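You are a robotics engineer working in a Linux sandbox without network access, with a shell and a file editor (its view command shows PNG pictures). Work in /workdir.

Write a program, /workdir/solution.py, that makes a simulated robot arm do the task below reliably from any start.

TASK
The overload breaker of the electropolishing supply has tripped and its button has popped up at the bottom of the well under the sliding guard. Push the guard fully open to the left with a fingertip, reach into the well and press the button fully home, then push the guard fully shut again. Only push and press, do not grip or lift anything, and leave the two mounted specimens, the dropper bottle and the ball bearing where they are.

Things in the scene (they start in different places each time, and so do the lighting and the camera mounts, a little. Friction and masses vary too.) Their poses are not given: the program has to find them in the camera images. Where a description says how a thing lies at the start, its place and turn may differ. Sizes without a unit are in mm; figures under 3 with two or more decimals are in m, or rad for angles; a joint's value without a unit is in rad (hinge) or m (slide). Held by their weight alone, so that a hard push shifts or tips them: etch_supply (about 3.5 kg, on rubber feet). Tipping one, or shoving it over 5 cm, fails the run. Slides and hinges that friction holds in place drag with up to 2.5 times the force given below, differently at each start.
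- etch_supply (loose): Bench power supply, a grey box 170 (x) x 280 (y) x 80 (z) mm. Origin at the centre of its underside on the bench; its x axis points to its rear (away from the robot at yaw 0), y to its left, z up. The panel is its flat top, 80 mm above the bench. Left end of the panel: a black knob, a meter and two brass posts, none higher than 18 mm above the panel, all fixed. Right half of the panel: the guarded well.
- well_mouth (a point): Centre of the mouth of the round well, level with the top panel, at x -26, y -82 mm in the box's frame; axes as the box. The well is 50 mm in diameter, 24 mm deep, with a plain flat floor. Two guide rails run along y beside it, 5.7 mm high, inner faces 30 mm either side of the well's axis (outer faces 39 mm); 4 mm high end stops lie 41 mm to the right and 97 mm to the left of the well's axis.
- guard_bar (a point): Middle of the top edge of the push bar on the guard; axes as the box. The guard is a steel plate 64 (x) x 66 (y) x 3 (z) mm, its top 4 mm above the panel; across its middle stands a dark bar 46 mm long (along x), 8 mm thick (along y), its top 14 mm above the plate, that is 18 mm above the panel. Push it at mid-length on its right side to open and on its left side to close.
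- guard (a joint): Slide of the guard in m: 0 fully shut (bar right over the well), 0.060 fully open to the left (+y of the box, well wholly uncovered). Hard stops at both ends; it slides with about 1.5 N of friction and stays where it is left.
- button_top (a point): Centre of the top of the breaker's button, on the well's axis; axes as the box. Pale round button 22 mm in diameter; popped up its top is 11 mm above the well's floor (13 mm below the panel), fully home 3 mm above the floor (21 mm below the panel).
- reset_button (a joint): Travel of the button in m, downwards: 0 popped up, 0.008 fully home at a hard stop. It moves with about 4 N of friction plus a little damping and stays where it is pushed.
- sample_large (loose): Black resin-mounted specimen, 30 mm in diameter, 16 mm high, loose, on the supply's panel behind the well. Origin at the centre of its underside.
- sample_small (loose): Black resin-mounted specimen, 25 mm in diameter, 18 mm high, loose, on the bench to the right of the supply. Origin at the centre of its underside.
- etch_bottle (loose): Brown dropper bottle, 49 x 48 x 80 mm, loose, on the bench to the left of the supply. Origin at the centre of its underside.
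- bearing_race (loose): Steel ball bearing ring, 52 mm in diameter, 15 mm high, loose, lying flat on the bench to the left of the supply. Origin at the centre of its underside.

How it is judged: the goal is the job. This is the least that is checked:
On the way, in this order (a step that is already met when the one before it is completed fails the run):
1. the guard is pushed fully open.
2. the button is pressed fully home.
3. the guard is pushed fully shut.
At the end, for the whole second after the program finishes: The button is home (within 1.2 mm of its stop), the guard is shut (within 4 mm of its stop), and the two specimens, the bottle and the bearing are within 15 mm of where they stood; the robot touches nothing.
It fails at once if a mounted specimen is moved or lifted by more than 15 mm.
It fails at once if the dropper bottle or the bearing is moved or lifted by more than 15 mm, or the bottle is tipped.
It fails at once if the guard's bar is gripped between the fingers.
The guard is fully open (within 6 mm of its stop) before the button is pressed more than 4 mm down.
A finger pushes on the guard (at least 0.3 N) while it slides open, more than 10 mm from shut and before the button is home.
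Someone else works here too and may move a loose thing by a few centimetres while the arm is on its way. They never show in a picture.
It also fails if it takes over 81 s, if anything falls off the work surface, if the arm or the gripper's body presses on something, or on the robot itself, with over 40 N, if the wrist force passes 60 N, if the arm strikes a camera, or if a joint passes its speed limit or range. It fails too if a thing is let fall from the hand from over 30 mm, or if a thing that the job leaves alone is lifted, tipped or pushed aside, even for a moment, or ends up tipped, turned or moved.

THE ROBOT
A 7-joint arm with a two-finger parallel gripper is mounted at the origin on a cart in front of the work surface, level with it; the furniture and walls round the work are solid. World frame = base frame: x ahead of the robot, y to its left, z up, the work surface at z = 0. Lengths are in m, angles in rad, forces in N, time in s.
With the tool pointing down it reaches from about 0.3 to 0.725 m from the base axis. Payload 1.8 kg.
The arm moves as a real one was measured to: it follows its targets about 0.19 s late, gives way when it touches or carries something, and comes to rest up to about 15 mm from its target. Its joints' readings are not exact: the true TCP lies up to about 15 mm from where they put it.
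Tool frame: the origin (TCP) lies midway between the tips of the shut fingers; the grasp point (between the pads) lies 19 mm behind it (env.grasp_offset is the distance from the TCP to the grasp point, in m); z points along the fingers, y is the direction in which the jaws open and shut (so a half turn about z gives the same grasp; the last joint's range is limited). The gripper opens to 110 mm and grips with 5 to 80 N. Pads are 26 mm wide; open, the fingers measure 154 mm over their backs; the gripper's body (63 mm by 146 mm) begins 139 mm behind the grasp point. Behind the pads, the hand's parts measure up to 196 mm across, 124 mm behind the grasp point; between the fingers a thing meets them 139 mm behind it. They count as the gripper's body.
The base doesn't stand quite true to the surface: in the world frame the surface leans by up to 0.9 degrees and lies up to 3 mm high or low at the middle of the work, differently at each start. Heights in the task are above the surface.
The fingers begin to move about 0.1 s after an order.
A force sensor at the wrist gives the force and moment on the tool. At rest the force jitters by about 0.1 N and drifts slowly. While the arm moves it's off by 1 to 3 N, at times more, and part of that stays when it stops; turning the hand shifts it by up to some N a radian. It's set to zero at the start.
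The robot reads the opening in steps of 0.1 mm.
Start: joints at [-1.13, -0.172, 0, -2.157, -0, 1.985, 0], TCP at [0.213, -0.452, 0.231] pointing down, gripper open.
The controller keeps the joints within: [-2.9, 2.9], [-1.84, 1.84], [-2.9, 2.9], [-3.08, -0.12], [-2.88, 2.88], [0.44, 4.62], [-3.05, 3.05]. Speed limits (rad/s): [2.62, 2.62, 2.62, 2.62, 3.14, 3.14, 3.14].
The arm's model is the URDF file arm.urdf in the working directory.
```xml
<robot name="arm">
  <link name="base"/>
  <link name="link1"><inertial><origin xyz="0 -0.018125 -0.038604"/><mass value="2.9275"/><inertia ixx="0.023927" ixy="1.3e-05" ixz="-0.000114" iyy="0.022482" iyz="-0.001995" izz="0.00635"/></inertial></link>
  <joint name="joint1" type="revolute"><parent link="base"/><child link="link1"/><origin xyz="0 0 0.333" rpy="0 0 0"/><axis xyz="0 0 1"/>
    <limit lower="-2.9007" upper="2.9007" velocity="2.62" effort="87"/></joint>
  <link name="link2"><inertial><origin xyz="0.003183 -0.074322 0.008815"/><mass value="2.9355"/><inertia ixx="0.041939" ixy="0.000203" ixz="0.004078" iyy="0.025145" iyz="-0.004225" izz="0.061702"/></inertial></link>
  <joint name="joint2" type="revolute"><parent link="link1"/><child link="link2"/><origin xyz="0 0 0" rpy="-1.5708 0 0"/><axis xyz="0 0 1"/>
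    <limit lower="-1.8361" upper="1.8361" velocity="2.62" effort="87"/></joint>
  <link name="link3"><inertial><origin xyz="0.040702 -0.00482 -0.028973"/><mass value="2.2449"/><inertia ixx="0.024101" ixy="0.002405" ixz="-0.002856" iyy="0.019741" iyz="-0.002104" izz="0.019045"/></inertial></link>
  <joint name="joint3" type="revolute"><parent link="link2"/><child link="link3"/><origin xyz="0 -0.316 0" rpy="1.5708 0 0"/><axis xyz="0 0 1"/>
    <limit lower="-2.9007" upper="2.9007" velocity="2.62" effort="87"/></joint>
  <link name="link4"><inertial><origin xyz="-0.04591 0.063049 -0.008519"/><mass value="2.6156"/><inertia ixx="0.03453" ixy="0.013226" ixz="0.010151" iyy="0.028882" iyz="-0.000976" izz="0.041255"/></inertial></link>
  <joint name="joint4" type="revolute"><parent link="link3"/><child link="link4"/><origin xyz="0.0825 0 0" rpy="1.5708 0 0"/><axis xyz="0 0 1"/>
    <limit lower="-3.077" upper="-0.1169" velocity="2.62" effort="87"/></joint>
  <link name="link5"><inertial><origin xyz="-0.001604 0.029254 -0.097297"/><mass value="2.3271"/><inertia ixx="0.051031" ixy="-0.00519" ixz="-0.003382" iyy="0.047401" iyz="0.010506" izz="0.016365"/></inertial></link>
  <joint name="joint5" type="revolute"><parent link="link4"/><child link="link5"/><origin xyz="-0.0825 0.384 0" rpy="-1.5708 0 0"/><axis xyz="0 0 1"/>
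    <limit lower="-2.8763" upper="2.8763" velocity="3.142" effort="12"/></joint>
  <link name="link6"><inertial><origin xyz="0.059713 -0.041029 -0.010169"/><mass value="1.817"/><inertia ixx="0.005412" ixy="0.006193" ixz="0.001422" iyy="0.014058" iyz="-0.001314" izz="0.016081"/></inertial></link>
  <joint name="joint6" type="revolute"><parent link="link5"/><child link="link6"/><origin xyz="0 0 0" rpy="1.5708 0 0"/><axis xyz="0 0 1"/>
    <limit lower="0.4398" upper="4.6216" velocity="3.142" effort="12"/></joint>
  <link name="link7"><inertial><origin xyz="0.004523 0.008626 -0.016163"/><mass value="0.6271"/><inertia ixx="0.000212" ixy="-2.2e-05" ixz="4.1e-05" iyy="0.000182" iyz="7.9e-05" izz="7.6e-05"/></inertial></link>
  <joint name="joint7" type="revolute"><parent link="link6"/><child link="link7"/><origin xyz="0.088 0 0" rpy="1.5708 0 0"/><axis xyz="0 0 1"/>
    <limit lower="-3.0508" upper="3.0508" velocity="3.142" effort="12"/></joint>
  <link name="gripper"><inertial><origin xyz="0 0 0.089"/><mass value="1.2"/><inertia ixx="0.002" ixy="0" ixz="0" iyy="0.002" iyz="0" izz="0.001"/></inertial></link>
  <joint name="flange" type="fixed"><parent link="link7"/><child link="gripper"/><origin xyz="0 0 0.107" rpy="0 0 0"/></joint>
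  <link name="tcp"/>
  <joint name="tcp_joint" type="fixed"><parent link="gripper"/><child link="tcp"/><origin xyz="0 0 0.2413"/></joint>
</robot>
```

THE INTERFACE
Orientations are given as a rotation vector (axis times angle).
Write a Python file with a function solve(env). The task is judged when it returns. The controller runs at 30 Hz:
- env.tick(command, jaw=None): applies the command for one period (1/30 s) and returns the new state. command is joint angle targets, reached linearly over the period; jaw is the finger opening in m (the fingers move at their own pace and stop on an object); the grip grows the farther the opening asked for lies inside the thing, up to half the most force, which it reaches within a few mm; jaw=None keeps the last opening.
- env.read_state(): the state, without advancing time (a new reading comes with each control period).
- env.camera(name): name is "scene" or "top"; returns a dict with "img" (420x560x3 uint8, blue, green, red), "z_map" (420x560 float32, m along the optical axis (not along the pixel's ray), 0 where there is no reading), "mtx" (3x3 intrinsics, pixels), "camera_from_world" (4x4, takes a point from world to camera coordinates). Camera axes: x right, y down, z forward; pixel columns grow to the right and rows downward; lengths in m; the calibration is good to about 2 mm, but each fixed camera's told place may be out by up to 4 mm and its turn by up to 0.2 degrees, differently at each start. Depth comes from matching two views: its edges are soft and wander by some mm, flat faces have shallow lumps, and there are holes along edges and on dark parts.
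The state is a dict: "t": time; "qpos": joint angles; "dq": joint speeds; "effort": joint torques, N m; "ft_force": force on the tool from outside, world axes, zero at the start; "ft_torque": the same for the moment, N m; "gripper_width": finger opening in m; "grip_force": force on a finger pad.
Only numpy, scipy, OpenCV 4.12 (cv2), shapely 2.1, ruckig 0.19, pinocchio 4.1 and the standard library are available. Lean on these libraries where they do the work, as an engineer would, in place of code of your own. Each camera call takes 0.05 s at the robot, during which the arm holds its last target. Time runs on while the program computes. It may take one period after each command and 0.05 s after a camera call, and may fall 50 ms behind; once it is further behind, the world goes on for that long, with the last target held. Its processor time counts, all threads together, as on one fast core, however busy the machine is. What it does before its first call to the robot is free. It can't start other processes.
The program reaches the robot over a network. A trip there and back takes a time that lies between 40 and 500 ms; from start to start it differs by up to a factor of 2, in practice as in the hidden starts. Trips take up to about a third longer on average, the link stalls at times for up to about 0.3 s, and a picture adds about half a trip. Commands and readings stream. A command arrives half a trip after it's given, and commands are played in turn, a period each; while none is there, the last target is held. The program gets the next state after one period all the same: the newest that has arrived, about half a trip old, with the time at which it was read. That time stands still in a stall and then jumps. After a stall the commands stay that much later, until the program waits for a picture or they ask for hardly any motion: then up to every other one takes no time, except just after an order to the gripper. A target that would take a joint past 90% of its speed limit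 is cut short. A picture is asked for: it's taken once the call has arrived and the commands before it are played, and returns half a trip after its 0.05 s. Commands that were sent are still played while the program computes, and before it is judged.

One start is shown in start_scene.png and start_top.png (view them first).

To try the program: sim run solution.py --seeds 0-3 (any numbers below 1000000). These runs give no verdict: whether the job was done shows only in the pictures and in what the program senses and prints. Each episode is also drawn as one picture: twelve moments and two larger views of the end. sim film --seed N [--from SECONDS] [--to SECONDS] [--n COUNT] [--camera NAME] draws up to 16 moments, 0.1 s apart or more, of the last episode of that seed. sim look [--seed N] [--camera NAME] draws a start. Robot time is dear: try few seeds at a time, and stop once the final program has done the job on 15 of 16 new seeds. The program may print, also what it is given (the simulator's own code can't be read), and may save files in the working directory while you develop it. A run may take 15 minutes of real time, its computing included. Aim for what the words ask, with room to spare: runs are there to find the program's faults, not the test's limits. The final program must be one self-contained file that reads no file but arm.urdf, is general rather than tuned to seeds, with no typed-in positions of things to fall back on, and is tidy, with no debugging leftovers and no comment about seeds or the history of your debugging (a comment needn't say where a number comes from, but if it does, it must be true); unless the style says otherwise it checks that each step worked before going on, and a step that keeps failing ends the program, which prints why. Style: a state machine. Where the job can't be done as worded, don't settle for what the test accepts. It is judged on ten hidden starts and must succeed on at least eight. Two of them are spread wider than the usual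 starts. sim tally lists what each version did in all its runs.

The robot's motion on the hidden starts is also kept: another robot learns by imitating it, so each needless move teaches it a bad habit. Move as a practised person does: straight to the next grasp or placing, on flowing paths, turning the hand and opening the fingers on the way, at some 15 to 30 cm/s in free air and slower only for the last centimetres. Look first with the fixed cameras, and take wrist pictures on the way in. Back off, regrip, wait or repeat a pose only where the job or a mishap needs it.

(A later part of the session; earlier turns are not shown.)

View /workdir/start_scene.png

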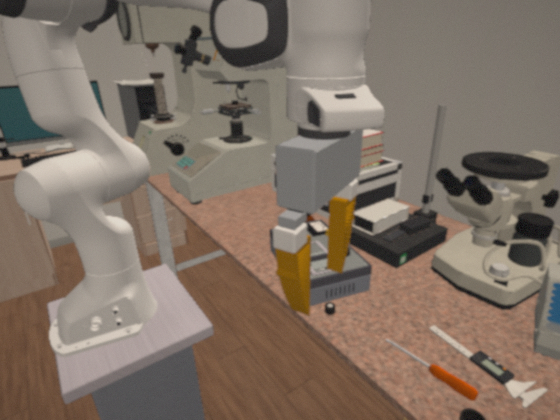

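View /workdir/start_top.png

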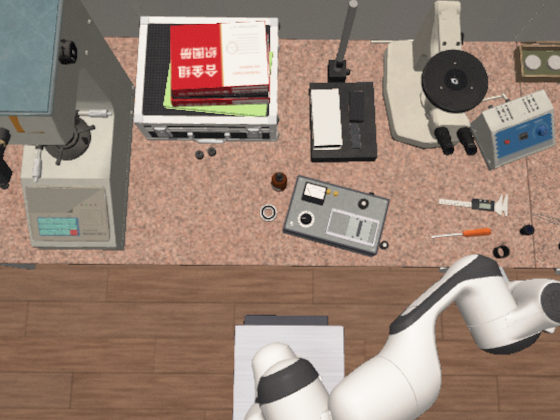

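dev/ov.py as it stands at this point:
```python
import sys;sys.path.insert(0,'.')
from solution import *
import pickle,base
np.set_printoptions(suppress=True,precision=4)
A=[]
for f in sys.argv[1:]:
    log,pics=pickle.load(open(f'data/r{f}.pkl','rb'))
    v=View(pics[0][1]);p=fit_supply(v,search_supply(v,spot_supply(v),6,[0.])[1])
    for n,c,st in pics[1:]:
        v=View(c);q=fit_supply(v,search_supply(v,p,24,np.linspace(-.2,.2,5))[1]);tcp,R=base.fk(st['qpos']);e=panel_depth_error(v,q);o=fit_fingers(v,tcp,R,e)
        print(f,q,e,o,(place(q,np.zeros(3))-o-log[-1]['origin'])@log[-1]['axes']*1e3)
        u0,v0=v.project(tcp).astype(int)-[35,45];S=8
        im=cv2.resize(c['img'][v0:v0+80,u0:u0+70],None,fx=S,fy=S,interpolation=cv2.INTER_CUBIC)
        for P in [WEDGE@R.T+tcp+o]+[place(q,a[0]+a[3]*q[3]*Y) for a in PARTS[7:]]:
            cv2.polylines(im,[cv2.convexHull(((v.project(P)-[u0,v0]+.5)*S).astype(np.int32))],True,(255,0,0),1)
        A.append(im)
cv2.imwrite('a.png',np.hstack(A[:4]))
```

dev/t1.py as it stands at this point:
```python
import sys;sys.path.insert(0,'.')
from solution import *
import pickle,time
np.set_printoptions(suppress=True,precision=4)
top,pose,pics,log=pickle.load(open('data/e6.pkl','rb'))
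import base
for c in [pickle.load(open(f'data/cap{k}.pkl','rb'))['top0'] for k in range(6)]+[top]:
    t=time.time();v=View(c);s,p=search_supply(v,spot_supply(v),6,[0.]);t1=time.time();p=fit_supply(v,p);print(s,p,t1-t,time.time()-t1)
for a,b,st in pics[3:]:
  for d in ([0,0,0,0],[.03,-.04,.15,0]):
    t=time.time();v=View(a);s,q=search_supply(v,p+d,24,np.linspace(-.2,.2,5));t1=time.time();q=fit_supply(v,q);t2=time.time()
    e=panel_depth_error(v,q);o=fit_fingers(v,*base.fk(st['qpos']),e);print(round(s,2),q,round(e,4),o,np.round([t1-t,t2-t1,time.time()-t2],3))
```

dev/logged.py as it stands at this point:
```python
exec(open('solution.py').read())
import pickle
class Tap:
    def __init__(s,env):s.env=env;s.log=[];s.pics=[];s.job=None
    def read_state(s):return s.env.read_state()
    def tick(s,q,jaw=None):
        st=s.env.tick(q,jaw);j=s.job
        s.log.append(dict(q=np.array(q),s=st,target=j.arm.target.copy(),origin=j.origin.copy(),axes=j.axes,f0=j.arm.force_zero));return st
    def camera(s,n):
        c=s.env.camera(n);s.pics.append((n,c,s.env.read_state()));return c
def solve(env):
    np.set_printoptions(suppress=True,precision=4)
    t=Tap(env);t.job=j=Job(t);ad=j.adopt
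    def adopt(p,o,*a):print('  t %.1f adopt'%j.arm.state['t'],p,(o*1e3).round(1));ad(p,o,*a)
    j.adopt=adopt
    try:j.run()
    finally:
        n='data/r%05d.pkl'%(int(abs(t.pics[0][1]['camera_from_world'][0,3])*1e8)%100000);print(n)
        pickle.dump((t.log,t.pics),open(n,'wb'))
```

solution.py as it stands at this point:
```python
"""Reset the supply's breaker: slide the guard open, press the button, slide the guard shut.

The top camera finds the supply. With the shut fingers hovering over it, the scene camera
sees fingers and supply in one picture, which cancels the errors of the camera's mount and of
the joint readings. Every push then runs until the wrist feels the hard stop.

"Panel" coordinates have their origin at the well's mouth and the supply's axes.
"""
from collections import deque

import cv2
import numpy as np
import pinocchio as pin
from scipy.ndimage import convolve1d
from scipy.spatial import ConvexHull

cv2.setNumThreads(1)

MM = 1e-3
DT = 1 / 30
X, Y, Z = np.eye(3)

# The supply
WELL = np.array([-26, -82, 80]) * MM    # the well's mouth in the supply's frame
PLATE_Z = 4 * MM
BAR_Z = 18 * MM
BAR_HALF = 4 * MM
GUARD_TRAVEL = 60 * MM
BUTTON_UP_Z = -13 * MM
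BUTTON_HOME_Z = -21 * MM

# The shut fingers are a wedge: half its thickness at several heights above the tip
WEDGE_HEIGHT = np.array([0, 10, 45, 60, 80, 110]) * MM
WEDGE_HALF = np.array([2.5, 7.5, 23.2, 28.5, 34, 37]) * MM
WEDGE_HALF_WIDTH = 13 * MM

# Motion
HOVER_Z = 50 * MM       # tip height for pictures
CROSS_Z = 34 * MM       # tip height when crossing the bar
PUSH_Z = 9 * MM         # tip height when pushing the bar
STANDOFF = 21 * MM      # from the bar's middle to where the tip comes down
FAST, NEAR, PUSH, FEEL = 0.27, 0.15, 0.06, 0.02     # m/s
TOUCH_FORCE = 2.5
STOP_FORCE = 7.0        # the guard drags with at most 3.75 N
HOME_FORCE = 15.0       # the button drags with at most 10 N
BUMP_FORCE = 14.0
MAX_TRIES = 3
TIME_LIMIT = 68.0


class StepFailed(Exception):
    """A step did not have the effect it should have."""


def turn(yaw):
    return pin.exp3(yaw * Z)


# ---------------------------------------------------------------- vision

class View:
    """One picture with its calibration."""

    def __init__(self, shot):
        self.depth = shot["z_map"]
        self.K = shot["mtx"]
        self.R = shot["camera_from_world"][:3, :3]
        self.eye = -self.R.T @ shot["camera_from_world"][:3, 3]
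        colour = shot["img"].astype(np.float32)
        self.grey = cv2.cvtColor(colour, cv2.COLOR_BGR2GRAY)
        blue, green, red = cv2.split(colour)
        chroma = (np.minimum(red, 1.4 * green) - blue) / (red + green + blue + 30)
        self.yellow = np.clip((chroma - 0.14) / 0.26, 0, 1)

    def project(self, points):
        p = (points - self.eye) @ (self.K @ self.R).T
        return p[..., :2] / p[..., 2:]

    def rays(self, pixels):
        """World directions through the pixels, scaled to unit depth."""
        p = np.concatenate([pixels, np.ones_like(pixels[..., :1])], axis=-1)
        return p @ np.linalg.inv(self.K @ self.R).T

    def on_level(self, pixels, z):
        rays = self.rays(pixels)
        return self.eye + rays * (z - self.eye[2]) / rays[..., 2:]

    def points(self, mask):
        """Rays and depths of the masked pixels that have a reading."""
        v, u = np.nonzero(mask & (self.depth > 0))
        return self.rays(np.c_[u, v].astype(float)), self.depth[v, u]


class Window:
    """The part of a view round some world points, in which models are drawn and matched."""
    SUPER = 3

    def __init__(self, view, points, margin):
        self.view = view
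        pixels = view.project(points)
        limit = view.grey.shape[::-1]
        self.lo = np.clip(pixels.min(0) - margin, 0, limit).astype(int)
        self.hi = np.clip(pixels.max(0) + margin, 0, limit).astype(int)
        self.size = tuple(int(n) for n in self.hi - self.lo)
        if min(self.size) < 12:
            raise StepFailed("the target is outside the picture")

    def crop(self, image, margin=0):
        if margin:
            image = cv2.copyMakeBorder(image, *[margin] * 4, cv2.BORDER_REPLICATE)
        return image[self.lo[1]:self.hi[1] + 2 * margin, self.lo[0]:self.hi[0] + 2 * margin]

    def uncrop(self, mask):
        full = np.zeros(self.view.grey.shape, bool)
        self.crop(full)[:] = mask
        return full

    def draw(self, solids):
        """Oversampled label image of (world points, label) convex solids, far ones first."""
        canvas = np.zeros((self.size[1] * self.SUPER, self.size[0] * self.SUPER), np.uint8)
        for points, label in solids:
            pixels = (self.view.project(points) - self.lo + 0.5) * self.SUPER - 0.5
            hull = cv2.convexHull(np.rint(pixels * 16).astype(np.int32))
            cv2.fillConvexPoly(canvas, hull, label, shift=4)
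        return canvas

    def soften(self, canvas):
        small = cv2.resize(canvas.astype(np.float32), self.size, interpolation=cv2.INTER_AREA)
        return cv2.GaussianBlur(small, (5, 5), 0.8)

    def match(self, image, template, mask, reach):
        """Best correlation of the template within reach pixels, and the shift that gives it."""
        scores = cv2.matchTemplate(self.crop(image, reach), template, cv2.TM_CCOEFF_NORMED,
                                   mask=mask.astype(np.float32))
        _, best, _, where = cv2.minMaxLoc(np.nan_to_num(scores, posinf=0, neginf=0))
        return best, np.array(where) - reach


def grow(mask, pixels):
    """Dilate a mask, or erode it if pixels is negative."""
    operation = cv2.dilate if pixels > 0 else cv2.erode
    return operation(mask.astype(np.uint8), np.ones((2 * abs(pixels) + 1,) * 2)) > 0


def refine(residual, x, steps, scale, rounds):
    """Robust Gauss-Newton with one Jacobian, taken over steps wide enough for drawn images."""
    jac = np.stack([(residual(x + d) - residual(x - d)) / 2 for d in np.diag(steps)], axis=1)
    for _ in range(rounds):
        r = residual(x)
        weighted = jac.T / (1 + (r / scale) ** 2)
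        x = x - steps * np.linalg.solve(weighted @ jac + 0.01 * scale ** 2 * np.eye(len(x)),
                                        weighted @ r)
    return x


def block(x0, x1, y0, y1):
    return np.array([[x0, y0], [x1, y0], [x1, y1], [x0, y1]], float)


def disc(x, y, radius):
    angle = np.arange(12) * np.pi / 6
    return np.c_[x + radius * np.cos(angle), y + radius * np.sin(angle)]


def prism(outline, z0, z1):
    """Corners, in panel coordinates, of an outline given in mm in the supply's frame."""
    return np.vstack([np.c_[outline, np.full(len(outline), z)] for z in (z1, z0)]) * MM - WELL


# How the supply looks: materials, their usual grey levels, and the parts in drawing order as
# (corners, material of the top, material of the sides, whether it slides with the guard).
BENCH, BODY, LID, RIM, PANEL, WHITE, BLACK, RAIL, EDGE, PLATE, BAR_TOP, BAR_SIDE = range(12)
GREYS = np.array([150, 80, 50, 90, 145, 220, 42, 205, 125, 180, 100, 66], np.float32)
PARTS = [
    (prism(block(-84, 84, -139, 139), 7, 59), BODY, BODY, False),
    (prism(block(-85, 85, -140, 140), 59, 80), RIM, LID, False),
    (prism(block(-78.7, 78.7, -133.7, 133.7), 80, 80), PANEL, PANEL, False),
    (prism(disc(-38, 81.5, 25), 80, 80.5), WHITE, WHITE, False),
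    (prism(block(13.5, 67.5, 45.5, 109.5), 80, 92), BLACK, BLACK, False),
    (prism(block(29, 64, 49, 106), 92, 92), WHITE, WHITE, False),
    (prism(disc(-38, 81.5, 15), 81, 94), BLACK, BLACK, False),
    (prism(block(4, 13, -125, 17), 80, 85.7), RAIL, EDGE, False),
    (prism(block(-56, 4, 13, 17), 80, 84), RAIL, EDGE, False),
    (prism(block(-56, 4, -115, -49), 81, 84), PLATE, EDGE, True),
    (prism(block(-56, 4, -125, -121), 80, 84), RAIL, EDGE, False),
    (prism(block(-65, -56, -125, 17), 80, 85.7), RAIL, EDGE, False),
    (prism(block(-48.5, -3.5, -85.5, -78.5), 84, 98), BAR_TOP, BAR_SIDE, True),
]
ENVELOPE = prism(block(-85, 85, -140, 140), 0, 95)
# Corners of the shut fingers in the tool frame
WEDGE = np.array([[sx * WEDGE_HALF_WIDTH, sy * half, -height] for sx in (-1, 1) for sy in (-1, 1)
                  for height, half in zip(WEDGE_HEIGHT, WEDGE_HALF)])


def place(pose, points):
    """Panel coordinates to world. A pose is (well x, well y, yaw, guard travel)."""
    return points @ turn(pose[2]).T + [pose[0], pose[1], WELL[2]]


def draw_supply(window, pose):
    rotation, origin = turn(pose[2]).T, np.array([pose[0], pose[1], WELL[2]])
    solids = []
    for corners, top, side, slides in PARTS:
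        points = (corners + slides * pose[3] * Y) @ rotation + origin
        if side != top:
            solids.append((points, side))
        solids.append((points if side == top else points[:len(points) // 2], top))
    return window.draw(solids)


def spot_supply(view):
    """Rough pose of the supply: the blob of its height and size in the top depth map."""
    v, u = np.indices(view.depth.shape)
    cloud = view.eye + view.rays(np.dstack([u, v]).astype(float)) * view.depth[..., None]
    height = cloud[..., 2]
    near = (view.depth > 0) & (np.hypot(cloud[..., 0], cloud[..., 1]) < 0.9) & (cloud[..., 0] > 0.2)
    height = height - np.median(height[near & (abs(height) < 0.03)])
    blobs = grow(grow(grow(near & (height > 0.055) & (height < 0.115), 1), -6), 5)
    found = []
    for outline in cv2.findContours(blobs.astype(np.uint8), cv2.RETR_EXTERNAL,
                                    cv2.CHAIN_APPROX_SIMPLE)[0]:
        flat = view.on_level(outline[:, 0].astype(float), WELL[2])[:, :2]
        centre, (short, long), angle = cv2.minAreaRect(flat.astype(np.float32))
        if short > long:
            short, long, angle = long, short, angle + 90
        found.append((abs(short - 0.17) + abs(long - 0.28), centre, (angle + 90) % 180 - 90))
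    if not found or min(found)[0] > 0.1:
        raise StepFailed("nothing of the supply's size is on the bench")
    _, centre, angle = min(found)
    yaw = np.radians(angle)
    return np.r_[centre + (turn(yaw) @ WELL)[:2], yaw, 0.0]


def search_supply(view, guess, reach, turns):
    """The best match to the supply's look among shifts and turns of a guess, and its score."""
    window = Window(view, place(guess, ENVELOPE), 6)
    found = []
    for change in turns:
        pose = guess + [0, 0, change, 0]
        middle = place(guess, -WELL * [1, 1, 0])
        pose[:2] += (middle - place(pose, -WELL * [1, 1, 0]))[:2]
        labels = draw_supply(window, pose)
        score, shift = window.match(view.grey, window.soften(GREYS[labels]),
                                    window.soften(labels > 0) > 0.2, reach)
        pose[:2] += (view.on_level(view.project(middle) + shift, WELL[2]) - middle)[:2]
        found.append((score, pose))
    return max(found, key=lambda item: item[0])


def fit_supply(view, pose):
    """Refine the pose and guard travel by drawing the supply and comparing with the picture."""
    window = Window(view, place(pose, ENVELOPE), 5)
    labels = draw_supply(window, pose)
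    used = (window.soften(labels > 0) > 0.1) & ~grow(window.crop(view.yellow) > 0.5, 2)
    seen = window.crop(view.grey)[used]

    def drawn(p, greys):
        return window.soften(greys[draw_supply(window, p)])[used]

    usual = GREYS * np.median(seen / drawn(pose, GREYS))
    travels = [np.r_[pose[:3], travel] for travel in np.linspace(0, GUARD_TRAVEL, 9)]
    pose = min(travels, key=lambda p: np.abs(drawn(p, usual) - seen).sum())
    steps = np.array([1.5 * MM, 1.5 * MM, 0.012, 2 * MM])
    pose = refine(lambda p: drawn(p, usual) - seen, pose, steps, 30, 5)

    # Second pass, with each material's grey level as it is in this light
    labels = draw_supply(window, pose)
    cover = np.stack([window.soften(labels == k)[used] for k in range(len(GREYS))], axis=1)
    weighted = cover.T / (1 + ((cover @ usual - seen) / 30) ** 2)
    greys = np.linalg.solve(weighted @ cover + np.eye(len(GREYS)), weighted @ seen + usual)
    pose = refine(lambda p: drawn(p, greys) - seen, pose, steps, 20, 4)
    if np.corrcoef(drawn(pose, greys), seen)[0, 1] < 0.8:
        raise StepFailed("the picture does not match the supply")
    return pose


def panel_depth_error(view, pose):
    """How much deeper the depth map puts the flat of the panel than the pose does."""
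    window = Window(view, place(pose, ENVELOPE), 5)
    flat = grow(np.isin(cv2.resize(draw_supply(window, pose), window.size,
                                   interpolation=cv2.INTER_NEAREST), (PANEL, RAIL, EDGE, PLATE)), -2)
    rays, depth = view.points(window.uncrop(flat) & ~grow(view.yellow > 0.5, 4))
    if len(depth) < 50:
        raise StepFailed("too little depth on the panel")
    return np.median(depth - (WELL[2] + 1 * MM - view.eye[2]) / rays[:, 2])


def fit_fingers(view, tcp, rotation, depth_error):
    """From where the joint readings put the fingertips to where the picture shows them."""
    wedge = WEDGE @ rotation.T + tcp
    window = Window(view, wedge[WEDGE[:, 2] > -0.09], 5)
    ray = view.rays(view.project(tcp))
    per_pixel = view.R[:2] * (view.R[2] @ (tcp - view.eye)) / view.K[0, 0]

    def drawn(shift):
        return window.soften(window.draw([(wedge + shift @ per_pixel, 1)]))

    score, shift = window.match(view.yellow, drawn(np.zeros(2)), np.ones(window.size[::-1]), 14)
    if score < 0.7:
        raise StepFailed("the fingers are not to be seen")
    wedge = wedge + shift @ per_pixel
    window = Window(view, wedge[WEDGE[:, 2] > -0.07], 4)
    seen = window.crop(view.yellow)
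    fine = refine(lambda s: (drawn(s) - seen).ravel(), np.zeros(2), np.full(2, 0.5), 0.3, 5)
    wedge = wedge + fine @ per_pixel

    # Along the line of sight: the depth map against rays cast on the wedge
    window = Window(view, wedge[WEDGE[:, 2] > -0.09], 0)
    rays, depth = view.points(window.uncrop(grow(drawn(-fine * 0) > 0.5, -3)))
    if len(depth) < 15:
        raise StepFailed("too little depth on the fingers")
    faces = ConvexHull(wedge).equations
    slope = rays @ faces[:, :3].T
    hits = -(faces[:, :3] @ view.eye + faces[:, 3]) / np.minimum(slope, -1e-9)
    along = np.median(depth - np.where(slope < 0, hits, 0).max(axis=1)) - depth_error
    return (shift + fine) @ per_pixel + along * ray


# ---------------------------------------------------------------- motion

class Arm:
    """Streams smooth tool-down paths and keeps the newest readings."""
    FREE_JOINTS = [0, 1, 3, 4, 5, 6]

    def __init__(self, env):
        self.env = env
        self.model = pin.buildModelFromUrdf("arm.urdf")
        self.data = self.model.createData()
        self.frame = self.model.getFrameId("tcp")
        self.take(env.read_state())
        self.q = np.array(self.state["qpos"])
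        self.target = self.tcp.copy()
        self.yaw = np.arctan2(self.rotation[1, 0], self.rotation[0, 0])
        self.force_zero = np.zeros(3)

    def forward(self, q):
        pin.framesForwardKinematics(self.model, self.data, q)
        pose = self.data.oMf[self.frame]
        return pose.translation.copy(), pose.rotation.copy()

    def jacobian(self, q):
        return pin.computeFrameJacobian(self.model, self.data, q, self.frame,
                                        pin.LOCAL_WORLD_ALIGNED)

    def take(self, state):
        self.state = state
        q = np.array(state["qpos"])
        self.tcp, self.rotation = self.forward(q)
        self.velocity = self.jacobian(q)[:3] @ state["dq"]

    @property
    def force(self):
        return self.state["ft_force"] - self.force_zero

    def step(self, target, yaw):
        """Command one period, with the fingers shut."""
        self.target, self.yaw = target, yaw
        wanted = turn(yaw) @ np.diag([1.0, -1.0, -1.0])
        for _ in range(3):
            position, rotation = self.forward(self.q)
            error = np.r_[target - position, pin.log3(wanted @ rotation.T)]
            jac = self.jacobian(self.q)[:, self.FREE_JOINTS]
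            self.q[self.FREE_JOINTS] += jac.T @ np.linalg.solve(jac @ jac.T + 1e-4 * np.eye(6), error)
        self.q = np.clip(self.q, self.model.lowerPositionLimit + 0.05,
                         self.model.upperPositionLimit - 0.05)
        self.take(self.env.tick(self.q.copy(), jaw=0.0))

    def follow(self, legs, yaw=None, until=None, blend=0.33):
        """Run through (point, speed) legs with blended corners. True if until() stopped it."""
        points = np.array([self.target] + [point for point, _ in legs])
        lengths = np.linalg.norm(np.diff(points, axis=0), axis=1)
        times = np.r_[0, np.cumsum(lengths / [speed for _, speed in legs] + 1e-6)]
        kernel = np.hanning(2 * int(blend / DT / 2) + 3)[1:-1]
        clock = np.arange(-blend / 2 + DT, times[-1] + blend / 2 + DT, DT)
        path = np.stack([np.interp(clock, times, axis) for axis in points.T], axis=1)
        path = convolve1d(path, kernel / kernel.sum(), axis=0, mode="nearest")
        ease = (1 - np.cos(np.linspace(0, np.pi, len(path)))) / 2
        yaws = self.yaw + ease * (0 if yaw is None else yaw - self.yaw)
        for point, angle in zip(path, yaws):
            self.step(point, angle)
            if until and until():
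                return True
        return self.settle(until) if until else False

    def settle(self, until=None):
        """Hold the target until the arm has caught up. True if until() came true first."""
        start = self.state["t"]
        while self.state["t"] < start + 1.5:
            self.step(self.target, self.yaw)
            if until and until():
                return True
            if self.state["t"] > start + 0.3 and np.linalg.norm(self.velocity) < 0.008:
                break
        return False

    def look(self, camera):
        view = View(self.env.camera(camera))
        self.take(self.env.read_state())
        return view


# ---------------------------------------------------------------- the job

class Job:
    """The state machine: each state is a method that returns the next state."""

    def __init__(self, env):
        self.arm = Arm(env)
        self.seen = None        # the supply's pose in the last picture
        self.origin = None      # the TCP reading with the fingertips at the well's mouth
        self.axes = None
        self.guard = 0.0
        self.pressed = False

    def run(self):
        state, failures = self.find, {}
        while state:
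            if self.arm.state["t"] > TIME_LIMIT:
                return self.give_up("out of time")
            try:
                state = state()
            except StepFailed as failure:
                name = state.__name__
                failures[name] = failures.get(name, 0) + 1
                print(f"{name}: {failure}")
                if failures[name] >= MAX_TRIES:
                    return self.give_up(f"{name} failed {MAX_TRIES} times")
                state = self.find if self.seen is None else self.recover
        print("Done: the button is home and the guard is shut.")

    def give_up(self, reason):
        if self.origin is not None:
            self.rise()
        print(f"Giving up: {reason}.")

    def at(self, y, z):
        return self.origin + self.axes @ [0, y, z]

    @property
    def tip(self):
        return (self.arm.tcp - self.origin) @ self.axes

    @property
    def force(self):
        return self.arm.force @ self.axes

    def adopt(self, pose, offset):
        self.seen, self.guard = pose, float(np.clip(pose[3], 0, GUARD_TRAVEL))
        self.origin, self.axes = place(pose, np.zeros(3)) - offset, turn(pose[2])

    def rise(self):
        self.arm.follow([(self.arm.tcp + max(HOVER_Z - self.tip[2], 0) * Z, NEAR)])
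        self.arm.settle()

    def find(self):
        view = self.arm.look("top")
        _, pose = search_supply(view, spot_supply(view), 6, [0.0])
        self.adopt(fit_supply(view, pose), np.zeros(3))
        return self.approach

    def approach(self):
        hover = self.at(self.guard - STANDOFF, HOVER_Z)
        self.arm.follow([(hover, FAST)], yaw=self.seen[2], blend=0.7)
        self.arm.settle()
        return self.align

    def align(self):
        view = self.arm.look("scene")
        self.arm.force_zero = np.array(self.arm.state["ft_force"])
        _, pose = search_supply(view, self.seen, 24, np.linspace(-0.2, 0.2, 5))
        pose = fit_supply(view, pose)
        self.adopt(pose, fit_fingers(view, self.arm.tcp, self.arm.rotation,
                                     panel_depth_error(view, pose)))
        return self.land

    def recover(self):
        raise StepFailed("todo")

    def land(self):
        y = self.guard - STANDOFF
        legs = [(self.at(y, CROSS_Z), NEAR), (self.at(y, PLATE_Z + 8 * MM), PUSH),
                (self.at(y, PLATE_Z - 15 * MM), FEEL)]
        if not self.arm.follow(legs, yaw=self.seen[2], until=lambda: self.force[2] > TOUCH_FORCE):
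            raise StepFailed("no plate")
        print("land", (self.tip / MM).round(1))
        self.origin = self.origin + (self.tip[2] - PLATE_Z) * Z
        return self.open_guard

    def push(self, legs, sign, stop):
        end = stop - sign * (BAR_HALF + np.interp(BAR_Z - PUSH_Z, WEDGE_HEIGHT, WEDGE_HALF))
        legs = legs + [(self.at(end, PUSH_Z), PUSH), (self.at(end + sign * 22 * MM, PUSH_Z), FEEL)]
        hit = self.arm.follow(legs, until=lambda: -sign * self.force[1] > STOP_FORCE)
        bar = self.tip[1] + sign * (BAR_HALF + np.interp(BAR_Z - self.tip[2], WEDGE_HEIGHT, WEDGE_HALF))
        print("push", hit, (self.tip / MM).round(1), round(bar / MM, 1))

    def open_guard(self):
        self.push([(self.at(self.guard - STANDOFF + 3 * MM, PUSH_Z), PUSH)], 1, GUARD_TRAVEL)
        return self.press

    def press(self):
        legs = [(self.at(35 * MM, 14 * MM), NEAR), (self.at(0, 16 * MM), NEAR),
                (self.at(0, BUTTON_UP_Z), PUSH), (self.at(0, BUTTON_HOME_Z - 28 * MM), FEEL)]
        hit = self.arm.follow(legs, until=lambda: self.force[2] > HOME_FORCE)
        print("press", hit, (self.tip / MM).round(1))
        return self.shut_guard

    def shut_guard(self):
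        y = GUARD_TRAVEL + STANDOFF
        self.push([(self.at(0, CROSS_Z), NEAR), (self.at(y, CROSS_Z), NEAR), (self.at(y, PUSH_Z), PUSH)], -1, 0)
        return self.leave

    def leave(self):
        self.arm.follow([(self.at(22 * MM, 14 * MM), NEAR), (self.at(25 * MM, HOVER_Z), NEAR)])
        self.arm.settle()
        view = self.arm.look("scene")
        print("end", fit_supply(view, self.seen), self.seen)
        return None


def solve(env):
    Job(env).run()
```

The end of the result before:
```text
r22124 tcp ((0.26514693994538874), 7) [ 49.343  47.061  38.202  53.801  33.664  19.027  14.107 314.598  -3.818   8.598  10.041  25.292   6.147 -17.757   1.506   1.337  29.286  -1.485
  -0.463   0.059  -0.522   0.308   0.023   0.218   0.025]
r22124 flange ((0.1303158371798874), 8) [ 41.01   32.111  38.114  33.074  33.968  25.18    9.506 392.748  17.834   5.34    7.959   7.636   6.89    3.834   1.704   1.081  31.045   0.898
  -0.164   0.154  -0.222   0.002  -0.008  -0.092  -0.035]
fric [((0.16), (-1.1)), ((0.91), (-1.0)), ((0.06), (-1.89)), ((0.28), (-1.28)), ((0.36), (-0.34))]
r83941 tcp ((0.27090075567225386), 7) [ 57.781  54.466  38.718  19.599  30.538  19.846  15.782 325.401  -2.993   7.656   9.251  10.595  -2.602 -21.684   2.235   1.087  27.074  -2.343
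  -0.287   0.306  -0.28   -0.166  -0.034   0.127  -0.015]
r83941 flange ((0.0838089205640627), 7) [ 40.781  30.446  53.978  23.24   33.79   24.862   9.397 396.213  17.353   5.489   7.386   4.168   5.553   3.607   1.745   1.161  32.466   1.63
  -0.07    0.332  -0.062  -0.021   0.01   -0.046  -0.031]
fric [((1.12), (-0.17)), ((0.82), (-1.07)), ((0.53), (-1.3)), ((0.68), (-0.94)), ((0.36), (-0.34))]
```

```bash
cd /workdir; cat > dev/ed.py <<'E'
s=open('solution.py').read()
def rep(a,b):
    global s
    assert s.count(a)==1,a
    s=s.replace(a,b)
def between(a,b,new):
    global s
    i,j=s.index(a),s.index(b);s=s[:i]+new+s[j:]
rep('''        chroma = (np.minimum(red, 1.4 * green) - blue) / (red + green + blue + 30)
        self.yellow = np.clip((chroma - 0.14) / 0.26, 0, 1)
''','''        self.chroma = green - blue      # mixes linearly across the fingers' edges
        saturation = (np.minimum(red, 1.4 * green) - blue) / (red + green + blue + 30)
        self.yellow = np.clip((saturation - 0.13) / 0.16, 0, 1)
''')
between('def fit_fingers','# ---------------------------------------------------------------- motion','''def spread(image, mask):
    """The image's values inside the mask, carried smoothly to the pixels round it."""
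    weight = mask.astype(np.float32)
    return (cv2.GaussianBlur(image * weight, (0, 0), 2.5)
            / (cv2.GaussianBlur(weight, (0, 0), 2.5) + 1e-9))


def fit_fingers(view, wedge):
    """The shift across the line of sight that lays the wedge on the fingers in the picture."""
    per_pixel = view.R[:2] * (view.R[2] @ (wedge[0] - view.eye)) / view.K[0, 0]
    lower = WEDGE[:, 2] > -0.09

    def drawn(shift):
        return window.soften(window.draw([(wedge + shift @ per_pixel, 1)]))

    window = Window(view, wedge[lower], 5)
    score, shift = window.match(view.yellow, drawn(np.zeros(2)), np.ones(window.size[::-1]), 14)
    if score < 0.65:
        raise StepFailed("the fingers are not to be seen")
    for _ in range(3):
        window = Window(view, wedge[lower] + shift @ per_pixel, 6)
        seen, inside = window.crop(view.chroma), drawn(shift) > 0.5
        front = spread(seen, grow(inside, -2))
        back = spread(seen, ~grow(inside | (window.crop(view.yellow) > 0.5), 2))
        shift = refine(lambda s: (back + drawn(s) * (front - back) - seen).ravel(),
                       shift, np.full(2, 0.5), 15, 3)
    return shift @ per_pixel


def finger_depth_error(view, wedge):
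    """How much deeper the depth map puts the fingers than the wedge's corners do."""
    window = Window(view, wedge[WEDGE[:, 2] > -0.09], 0)
    inside = grow(window.soften(window.draw([(wedge, 1)])) > 0.5, -3)
    rays, depth = view.points(window.uncrop(inside))
    if len(depth) < 15:
        raise StepFailed("too little depth on the fingers")
    faces = ConvexHull(wedge).equations
    slope = rays @ faces[:, :3].T
    hits = -(faces[:, :3] @ view.eye + faces[:, 3]) / np.minimum(slope, -1e-9)
    return np.median(depth - np.where(slope < 0, hits, 0).max(axis=1))


def finger_offset(view, pose, tcp, rotation):
    """From where the joint readings put the fingertips to where they are, given the pose."""
    wedge = WEDGE @ rotation.T + tcp
    across = fit_fingers(view, wedge)
    along = finger_depth_error(view, wedge + across) - panel_depth_error(view, pose)
    return across + along * view.rays(view.project(tcp + across))


''')
rep('''fit_fingers(view, self.arm.tcp, self.arm.rotation,
                                     panel_depth_error(view, pose)))''','finger_offset(view, pose, self.arm.tcp, self.arm.rotation))')
open('solution.py','w').write(s)
E
python dev/ed.py; sed -i 's/o=fit_fingers(v,tcp,R,e)/o=finger_offset(v,q,tcp,R)/' dev/ov.py;sed -i "s/o=fit_fingers(v,\*base.fk(st\['qpos'\]),e)/o=finger_offset(v,q,*base.fk(st['qpos']))/" dev/t1.py; python dev/ov.py 22124 83941; OMP_NUM_THREADS=1 python dev/t1.py | tail -6
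```

View /workdir/a.png

```text
22124 [ 0.4122 -0.1551 -0.2972  0.0019] -0.015020966813226622 [ 0.0018  0.0113 -0.0034] [-1.4142 -1.1861 -1.9392]
22124 [ 0.4124 -0.1551 -0.2974  0.0013] -0.014428720745100487 [ 0.0003  0.0095 -0.0019] [-0.2752  1.0283 -3.5021]
83941 [0.5252 0.0881 0.2652 0.0097] 0.001520738161820967 [-0.0049  0.0007  0.0031] [-0.3918  1.9491 -7.1771]
83941 [ 0.5252  0.0879  0.2661 -0.0002] 0.0007950684124149454 [-0.0043  0.0018  0.0003] [-1.2793  0.7625 -4.4374]
0.85 [ 0.4274 -0.1024 -0.2519  0.0051] 0.0091 [-0.0115  0.004   0.0002] [0.033 0.042 0.015]
0.84 [ 0.4275 -0.1021 -0.2536  0.0047] 0.0091 [-0.0115  0.004   0.0002] [0.037 0.043 0.013]
0.81 [ 0.4274 -0.1025 -0.2519  0.0051] 0.0075 [-0.0095  0.0042  0.0016] [0.035 0.043 0.013]
0.78 [ 0.4274 -0.1022 -0.254   0.0047] 0.0075 [-0.0095  0.0042  0.0016] [0.042 0.042 0.013]
0.85 [ 0.4273 -0.1025 -0.2519  0.0051] 0.0084 [-0.007   0.0076  0.0019] [0.033 0.041 0.013]
0.82 [ 0.4274 -0.1023 -0.2542  0.0049] 0.0084 [-0.007   0.0076  0.0019] [0.037 0.041 0.013]
```

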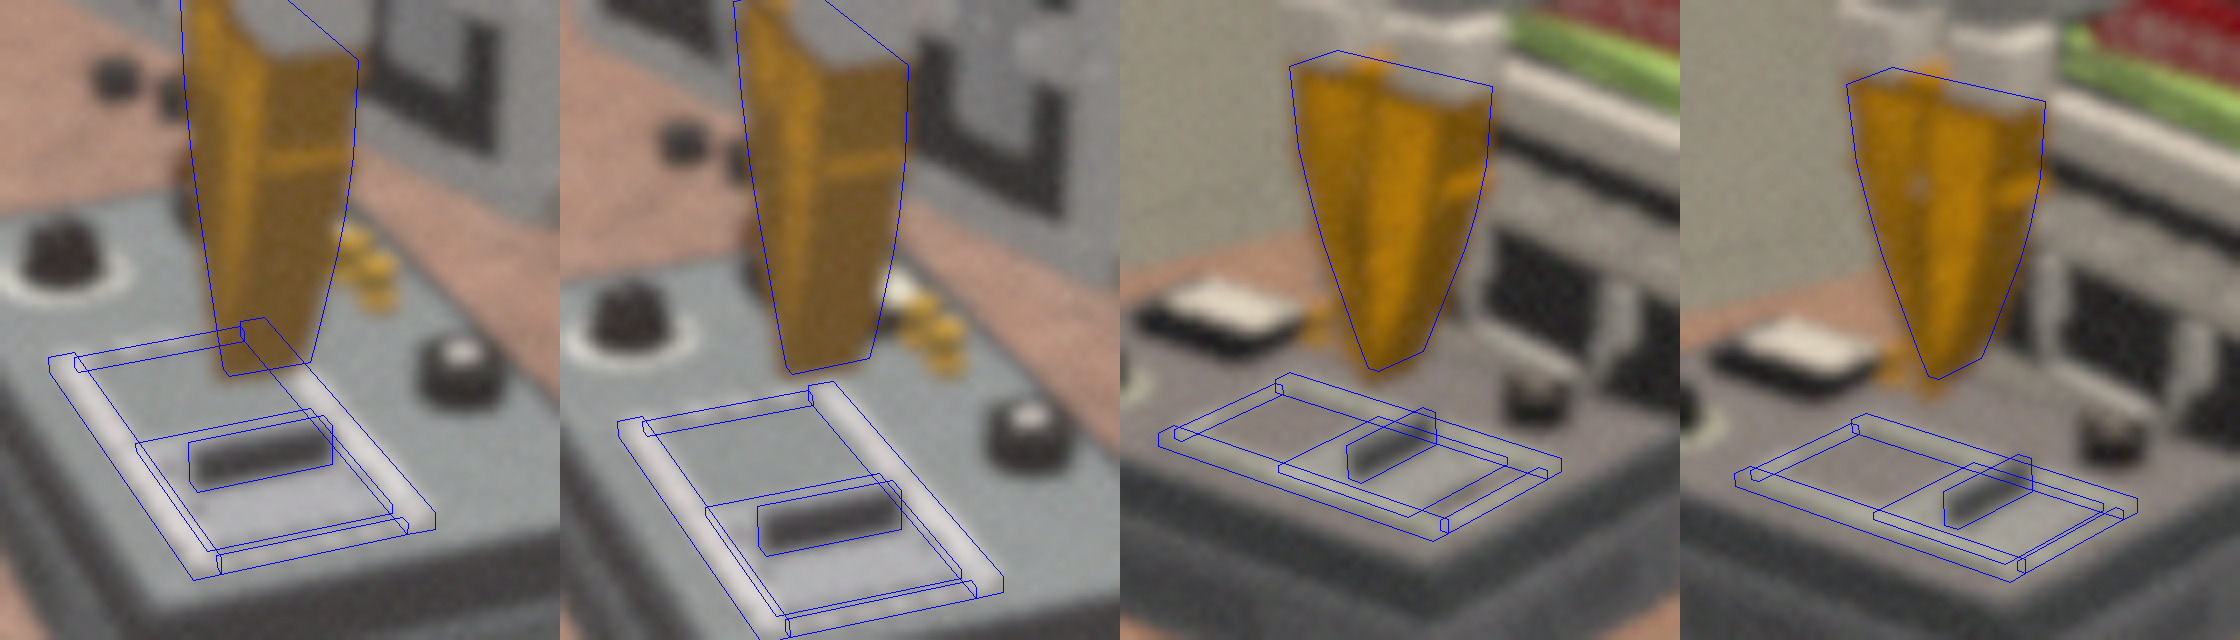

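```bash
cd /workdir; cat > dev/ed.py <<'E'
s=open('solution.py').read()
def rep(a,b):
    global s
    assert s.count(a)==1,a
    s=s.replace(a,b)
def between(a,b,new):
    global s
    i,j=s.index(a),s.index(b);s=s[:i]+new+s[j:]
rep('from collections import deque\n\n','')
rep('[0, 10, 45, 60, 80, 110]','[0, 13, 48, 63, 83, 113]');rep('[2.5, 7.5,','[1.2, 7.5,')
between('# Motion\n','class StepFailed','''# Tip heights above the panel, and the distance from the bar's middle at which the tip comes down
HOVER_Z = 50 * MM
CROSS_Z = 34 * MM
PUSH_Z = 8 * MM
STANDOFF = 21 * MM

# Speeds in m/s: across the bench, over the panel, sliding the guard, feeling for a stop
FAST, NEAR, PUSH, FEEL = 0.27, 0.16, 0.07, 0.025
STILL = 0.008

# Forces in N
TOUCH_FORCE = 2.5
STOP_FORCE = 7.0        # the guard drags with at most 3.75 N
HOME_FORCE = 15.0       # the button drags with at most 10 N
BUMP_FORCE = 14.0

MAX_TRIES = 3
TIME_LIMIT = 70.0


''')
between('class Arm:','def solve','''class Arm:
    """Streams smooth tool-down paths with the fingers shut and keeps the newest readings."""
    MOVED = [0, 1, 3, 4, 5, 6]      # the third joint stays put, which keeps the elbow up
    # The servo's stiffness (per joint, and at the flange) and the share of the joints' friction
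    # that is fed forward; without it the tip bows some 10 mm off a vertical line.
    JOINT_STIFFNESS = np.diag([40.0, 30, 50, 25, 35, 25, 10])
    FLANGE_STIFFNESS = np.diag([400.0, 400, 400, 15, 15, 15])
    FRICTION = 0.8 * np.array([0.63, 0.95, 0, 0.95, 0, 0.8, 0.35])
    REVERSAL = 0.006                # joint travel over which that friction builds up

    def __init__(self, env):
        self.env = env
        self.model = pin.buildModelFromUrdf("arm.urdf")
        self.data = self.model.createData()
        self.tool = self.model.getFrameId("tcp")
        self.flange = self.model.getFrameId("gripper")
        self.take(env.read_state())
        self.q = np.array(self.state["qpos"])
        self.target = self.tcp.copy()
        self.yaw = np.arctan2(self.rotation[1, 0], self.rotation[0, 0])
        self.sliding = np.zeros(7)
        self.force_zero = np.zeros(3)

    def forward(self, q):
        pin.framesForwardKinematics(self.model, self.data, q)
        pose = self.data.oMf[self.tool]
        return pose.translation.copy(), pose.rotation.copy()

    def jacobian(self, q, frame):
        return pin.computeFrameJacobian(self.model, self.data, q, frame, pin.LOCAL_WORLD_ALIGNED)

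    def take(self, state):
        self.state = state
        q = np.array(state["qpos"])
        self.tcp, self.rotation = self.forward(q)
        self.velocity = self.jacobian(q, self.tool)[:3] @ state["dq"]

    @property
    def force(self):
        return self.state["ft_force"] - self.force_zero

    def step(self, target, yaw):
        """Command one period."""
        self.target, self.yaw = target, yaw
        wanted = turn(yaw) @ np.diag([1.0, -1.0, -1.0])
        q = self.q.copy()
        for _ in range(3):
            position, rotation = self.forward(q)
            error = np.r_[target - position, pin.log3(wanted @ rotation.T)]
            jac = self.jacobian(q, self.tool)[:, self.MOVED]
            q[self.MOVED] += jac.T @ np.linalg.solve(jac @ jac.T + 1e-4 * np.eye(6), error)
        q = np.clip(q, self.model.lowerPositionLimit + 0.1, self.model.upperPositionLimit - 0.1)
        self.sliding += np.clip((q - self.q) / self.REVERSAL, -0.4, 0.4)
        self.sliding = np.clip(self.sliding, -1, 1)
        self.q = q
        jac = self.jacobian(q, self.flange)
        stiffness = self.JOINT_STIFFNESS + jac.T @ self.FLANGE_STIFFNESS @ jac
        lead = np.linalg.solve(stiffness, self.FRICTION * self.sliding)
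        self.take(self.env.tick(q + lead, jaw=0.0))

    def follow(self, legs, yaw=None, until=lambda: False, blend=0.33):
        """Run through (point, speed) legs with blended corners. True if until() stopped it."""
        points = np.array([self.target] + [point for point, _ in legs])
        lengths = np.linalg.norm(np.diff(points, axis=0), axis=1)
        times = np.r_[0, np.cumsum(lengths / [speed for _, speed in legs] + 1e-6)]
        kernel = np.hanning(2 * int(blend / DT / 2) + 3)[1:-1]
        clock = np.arange(-blend / 2 + DT, times[-1] + blend / 2 + DT, DT)
        path = np.stack([np.interp(clock, times, axis) for axis in points.T], axis=1)
        path = convolve1d(path, kernel / kernel.sum(), axis=0, mode="nearest")
        ease = (1 - np.cos(np.linspace(0, np.pi, len(path)))) / 2
        yaws = self.yaw + ease * (0 if yaw is None else yaw - self.yaw)
        for point, angle in zip(path, yaws):
            self.step(point, angle)
            if until():
                return True
        return False

    def hold(self, seconds, until=lambda: False):
        """Keep the target for a time. True if until() came true first."""
        for _ in range(round(seconds / DT)):
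            if until():
                return True
            self.step(self.target, self.yaw)
        return until()

    def feel(self, legs, contact, yaw=None):
        """Follow the legs until contact(), allowing for the arm's and the link's delay."""
        return self.follow(legs, yaw, contact) or self.hold(1.0, contact)

    def look(self, camera):
        """A picture, with readings of the arm at rest to go with it."""
        shot = self.env.camera(camera)
        self.take(self.env.read_state())
        self.hold(1.0, lambda: np.linalg.norm(self.velocity) < 2 * STILL)
        return View(shot)


# ---------------------------------------------------------------- the job

def bar_gap(tip_z):
    """From the tip to the middle of the bar while a finger's back bears on the bar's top edge."""
    return BAR_HALF + np.interp(BAR_Z - tip_z, WEDGE_HEIGHT, WEDGE_HALF)


class Job:
    """The state machine. Each state is a method that checks its result and returns the next.

    find -> approach -> align -> land -> open_guard -> press -> shut_guard -> confirm

    A failed step leads through back_off to align, or through withdraw to find if the supply
    has been lost from sight.
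    """

    def __init__(self, env):
        self.arm = Arm(env)
        self.start = self.arm.tcp.copy()
        self.seen = None        # the supply's pose in the last picture
        self.origin = None      # the TCP reading with the fingertips at the well's mouth
        self.axes = None
        self.guard = 0.0
        self.pressed = False

    def run(self):
        state, failures = self.find, Counter()
        after_failure = {"find": self.find, "align": self.withdraw}
        while state:
            name = state.__name__
            if self.arm.state["t"] > TIME_LIMIT:
                return self.give_up(f"out of time before {name}")
            try:
                state = state()
            except StepFailed as failure:
                failures[name] += 1
                if failures[name] == MAX_TRIES:
                    return self.give_up(f"{name} failed {MAX_TRIES} times: {failure}")
                print(f"{name} failed, trying again: {failure}")
                state = after_failure.get(name, self.back_off)
        print("Done: the button is home and the guard is shut.")

    def give_up(self, reason):
        if self.origin is not None:
            self.back_off()
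        print(f"Giving up: {reason}.")

    def at(self, y, z):
        """The point over the guard's centre line with these panel coordinates."""
        return self.origin + self.axes @ [0, y, z]

    @property
    def tip(self):
        return (self.arm.tcp - self.origin) @ self.axes

    def adopt(self, pose, offset):
        self.seen, self.guard = pose, float(np.clip(pose[3], 0, GUARD_TRAVEL))
        self.origin, self.axes = place(pose, np.zeros(3)) - offset, turn(pose[2])

    def blocked(self, direction, force):
        """Whether the tip stands still against this much force in a panel direction."""
        direction = self.axes @ direction
        resistance = -self.arm.force @ direction
        return resistance > force and (abs(self.arm.velocity @ direction) < STILL
                                       or resistance > force + 5)

    def landing(self):
        """Where the tip comes down: right of the bar to open the guard, left of it to shut."""
        return self.guard + (STANDOFF if self.pressed else -STANDOFF)

    def slide(self, lead_in, stop, sign):
        """Push the bar to a hard stop; returns how far from the expected place it stopped."""
        end = stop - sign * bar_gap(PUSH_Z)
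        legs = lead_in + [(self.at(end, PUSH_Z), PUSH),
                          (self.at(end + sign * 24 * MM, PUSH_Z), FEEL)]
        if not self.arm.feel(legs, lambda: self.tip[2] > 0 and self.blocked(sign * Y, STOP_FORCE)):
            raise StepFailed("the guard's stop was not felt")
        miss = self.tip[1] + sign * bar_gap(self.tip[2]) - stop
        if abs(miss) > 7 * MM:
            raise StepFailed(f"the finger was stopped {miss / MM:.0f} mm from the guard's stop")
        self.guard = stop
        return miss

    def find(self):
        view = self.arm.look("top")
        pose = search_supply(view, spot_supply(view), 12, (-0.08, 0, 0.08))
        self.adopt(fit_supply(view, pose), np.zeros(3))
        return self.approach

    def approach(self):
        if self.arm.follow([(self.at(self.landing(), HOVER_Z), FAST)], self.seen[2], blend=0.7,
                           until=lambda: np.linalg.norm(self.arm.force) > BUMP_FORCE):
            raise StepFailed("the hand met something on the way")
        self.arm.hold(0.2)
        if not self.arm.hold(2.0, lambda: self.arm.state["gripper_width"] < 2 * MM):
            raise StepFailed("the fingers did not shut")
        return self.align

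    def align(self):
        """Find the supply afresh, as it may have been moved, and the fingers relative to it."""
        view = self.arm.look("scene")
        self.arm.force_zero = np.array(self.arm.state["ft_force"])
        pose = fit_supply(view, search_supply(view, self.seen, 26, np.linspace(-0.2, 0.2, 5)))
        offset = finger_offset(view, pose, self.arm.tcp, self.arm.rotation)
        if np.linalg.norm(offset) > 40 * MM:
            raise StepFailed("the picture and the joint readings disagree about the fingers")
        self.adopt(pose, offset)
        return self.land

    def land(self):
        """Set the tip on the guard's plate beside the bar, which gives the panel's true height."""
        y = self.landing()
        legs = [(self.at(y, CROSS_Z), NEAR), (self.at(y, PLATE_Z + 7 * MM), 0.1),
                (self.at(y, PLATE_Z - 16 * MM), FEEL)]
        if not self.arm.feel(legs, lambda: self.blocked(-Z, TOUCH_FORCE), self.seen[2]):
            raise StepFailed("the guard's plate was not felt")
        miss = self.tip[2] - PLATE_Z
        if abs(miss) > 10 * MM:
            raise StepFailed(f"the tip came to rest {miss / MM:.0f} mm above the guard's plate")
        self.origin = self.origin + miss * Z
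        return self.shut_guard if self.pressed else self.open_guard

    def open_guard(self):
        lead_in = [(self.at(self.landing() + 3 * MM, PUSH_Z), NEAR)]
        self.origin = self.origin + self.slide(lead_in, GUARD_TRAVEL, 1) * self.axes[:, 1]
        return self.press

    def press(self):
        legs = [(self.at(38 * MM, 15 * MM), NEAR), (self.at(0, 17 * MM), NEAR),
                (self.at(0, BUTTON_UP_Z + 3 * MM), PUSH),
                (self.at(0, BUTTON_HOME_Z - 34 * MM), 1.4 * FEEL)]
        if not self.arm.feel(legs, lambda: self.blocked(-Z, HOME_FORCE)):
            raise StepFailed("the button's stop was not felt")
        miss = self.tip[2] - BUTTON_HOME_Z
        if not -2.5 * MM < miss < 1 * MM:
            raise StepFailed(f"the tip was stopped {miss / MM:.1f} mm above the button's stop")
        self.pressed = True
        return self.shut_guard

    def shut_guard(self):
        y = self.landing()
        if self.tip[2] < 0:
            lead_in = [(self.at(0, CROSS_Z), NEAR), (self.at(y, CROSS_Z), NEAR),
                       (self.at(y, PUSH_Z), PUSH)]
        else:
            lead_in = [(self.at(y - 3 * MM, PUSH_Z), NEAR)]
        self.slide(lead_in, 0.0, -1)
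        return self.confirm

    def confirm(self):
        """Lift clear of the bar and see that the guard has stayed shut."""
        self.arm.follow([(self.at(15 * MM, PUSH_Z + 4 * MM), NEAR),
                         (self.at(STANDOFF, HOVER_Z), NEAR)])
        self.arm.hold(0.2)
        travel = fit_supply(self.arm.look("scene"), self.seen)[3]
        if travel > 4 * MM:
            raise StepFailed(f"the guard looks {travel / MM:.0f} mm open")
        return None

    def back_off(self):
        """Take the load off the tip and lift it straight up to where it can be seen."""
        here = self.arm.tcp
        self.arm.follow([(here, NEAR), (here + max(HOVER_Z - self.tip[2], 0) * Z, NEAR)])
        self.arm.hold(0.3)
        return self.align

    def withdraw(self):
        """Clear the top camera's view."""
        self.arm.follow([(self.start, FAST)], blend=0.7)
        return self.find


''')
rep('import cv2\n','from collections import Counter\n\nimport cv2\n')
rep('''guess, and its score."""''','''guess."""''')
rep('return max(found, key=lambda item: item[0])','return max(found, key=lambda item: item[0])[1]')
rep('X, Y, Z = np.eye(3)','Y, Z = np.eye(3)[1:]')
open('solution.py','w').write(s)
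E
python dev/ed.py
sed -i 's/6,\[0.\])\[1\]/6,[0.])/; s/5))\[1\]/5))/' dev/ov.py
python - <<'E'
s=open('/workdir/dev/logged.py').read()
s=s.replace("    try:j.run()","""    fe=j.arm.feel
    def feel(*a):
        r=fe(*a);print('  t %.1f feel'%j.arm.state['t'],r,(j.tip*1e3).round(1),(j.arm.force@j.axes).round(1),'bar',np.round((j.tip[1]+np.array([1,-1])*bar_gap(j.tip[2]))*1e3,1));return r
    j.arm.feel=feel
    g=globals();fs=g['fit_supply']
    def fit(v,p):
        r=fs(v,p);t.last=r;return r
    g['fit_supply']=fit
    try:j.run();print('  end',t.last)""")
open('/workdir/dev/logged.py','w').write(s)
E
sim run dev/logged.py --seeds 2-5
```

```text
seed 2: ran (14.32 s, 0.07 s of it while the program computed)
  peaks (forces smoothed over 0.04 s; joint_speed as a share of its limit): {'wrist_N': 23.47, 'joint_speed': 0.23}
  printed:
      t 0.2 adopt [ 0.4343 -0.1028 -0.2456  0.0048] [0. 0. 0.]
      t 3.1 adopt [ 0.4273 -0.1025 -0.2518  0.0051] [-11.    3.7   1.2]
      t 4.1 feel True [  2.1 -13.    6.6] [-3.4 -0.  14. ] bar [ -2.3 -23.7]
      t 6.0 feel True [ 3.7 47.7  9.1] [-0.6 -7.3  1.5] bar [57.2 38.1]
      t 8.2 feel True [  2.7  -5.2 -21.6] [-6.3 -0.2 19. ] bar [ 18.3 -28.6]
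      t 11.6 feel True [ 3.9 11.3  8.1] [-0.5  7.2  0.6] bar [21.3  1.4]
    Done: the button is home and the guard is shut.
      end [ 0.4275 -0.1022 -0.253   0.0002]
    data/r49382.pkl
seed 3: ran (14.27 s, 0.12 s of it while the program computed)
  peaks (forces smoothed over 0.04 s; joint_speed as a share of its limit): {'wrist_N': 19.83, 'joint_speed': 0.23}
  printed:
      t 0.2 adopt [ 0.4438 -0.1149  0.051   0.0001] [0. 0. 0.]
      t 3.1 adopt [ 0.4397 -0.1156  0.0525 -0.0002] [-11.9  -0.7   3.4]
      t 4.2 feel True [  2.7 -21.3   7.4] [-3.9  1.6 14.2] bar [-11.  -31.6]
      t 6.2 feel True [ 5.9 49.4 10.1] [ 0.2 -7.1  0.8] bar [58.4 40.4]
      t 8.3 feel True [  1.2  -5.5 -21.3] [-4.7  1.8 15.3] bar [ 17.7 -28.8]
      t 11.6 feel True [ 2.  11.   8.1] [-1.6  7.   2.1] bar [21.   1.1]
    Done: the button is home and the guard is shut.
      end [ 0.4399 -0.1158  0.053   0.0003]
    data/r26189.pkl
seed 4: ran (14.96 s, 0.12 s of it while the program computed)
  peaks (forces smoothed over 0.04 s; joint_speed as a share of its limit): {'wrist_N': 23.91, 'joint_speed': 0.22}
  printed:
      t 0.3 adopt [ 0.4627 -0.1543 -0.253   0.0101] [0. 0. 0.]
      t 3.2 adopt [ 0.4679 -0.1523 -0.2493  0.0106] [-5.6  7.7 -4.1]
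      t 4.3 feel True [ 2.9 -7.6  7.6] [-2.8  0.1 13.9] bar [  2.6 -17.8]
      t 6.3 feel True [ 4.9 47.   7.3] [-0.2 -7.1  0.5] bar [57.4 36.6]
      t 8.6 feel True [  2.1  -4.6 -21.4] [-4.7 -0.6 17.3] bar [ 18.7 -28. ]
      t 12.1 feel True [ 2.6 11.8  6.5] [-0.5  7.3  1.9] bar [22.6  1. ]
    Done: the button is home and the guard is shut.
      end [ 0.4677 -0.1525 -0.2492  0.0013]
    data/r39094.pkl
seed 5: ran (14.38 s, 0.05 s of it while the program computed)
  peaks (forces smoothed over 0.04 s; joint_speed as a share of its limit): {'wrist_N': 19.31, 'joint_speed': 0.24}
  printed:
      t 0.2 adopt [ 0.4741 -0.0277 -0.133   0.0075] [0. 0. 0.]
      t 3.4 adopt [ 0.4728 -0.0275 -0.1336  0.008 ] [-10.6   0.6   1.8]
      t 4.5 feel True [  3.1 -12.1   8. ] [-5.5  0.2 14.3] bar [ -2.  -22.2]
      t 6.3 feel True [ 4.  46.9  9.6] [-0.1 -7.   1.2] bar [56.2 37.6]
      t 8.3 feel True [  2.9  -5.1 -21.5] [-4.2  0.  17. ] bar [ 18.3 -28.5]
      t 11.7 feel True [ 4.3 11.2  8.5] [-0.3  7.1  0.8] bar [21.   1.4]
    Done: the button is home and the guard is shut.
      end [ 0.4727 -0.0275 -0.1347  0.0003]
    data/r05772.pkl
seed 2 drawn, picture: /workdir/pics/film_13_2.png
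seed 3 drawn, picture: /workdir/pics/film_13_3.png
seed 4 drawn, picture: /workdir/pics/film_13_4.png
seed 5 drawn, picture: /workdir/pics/film_13_5.png
4 run
```

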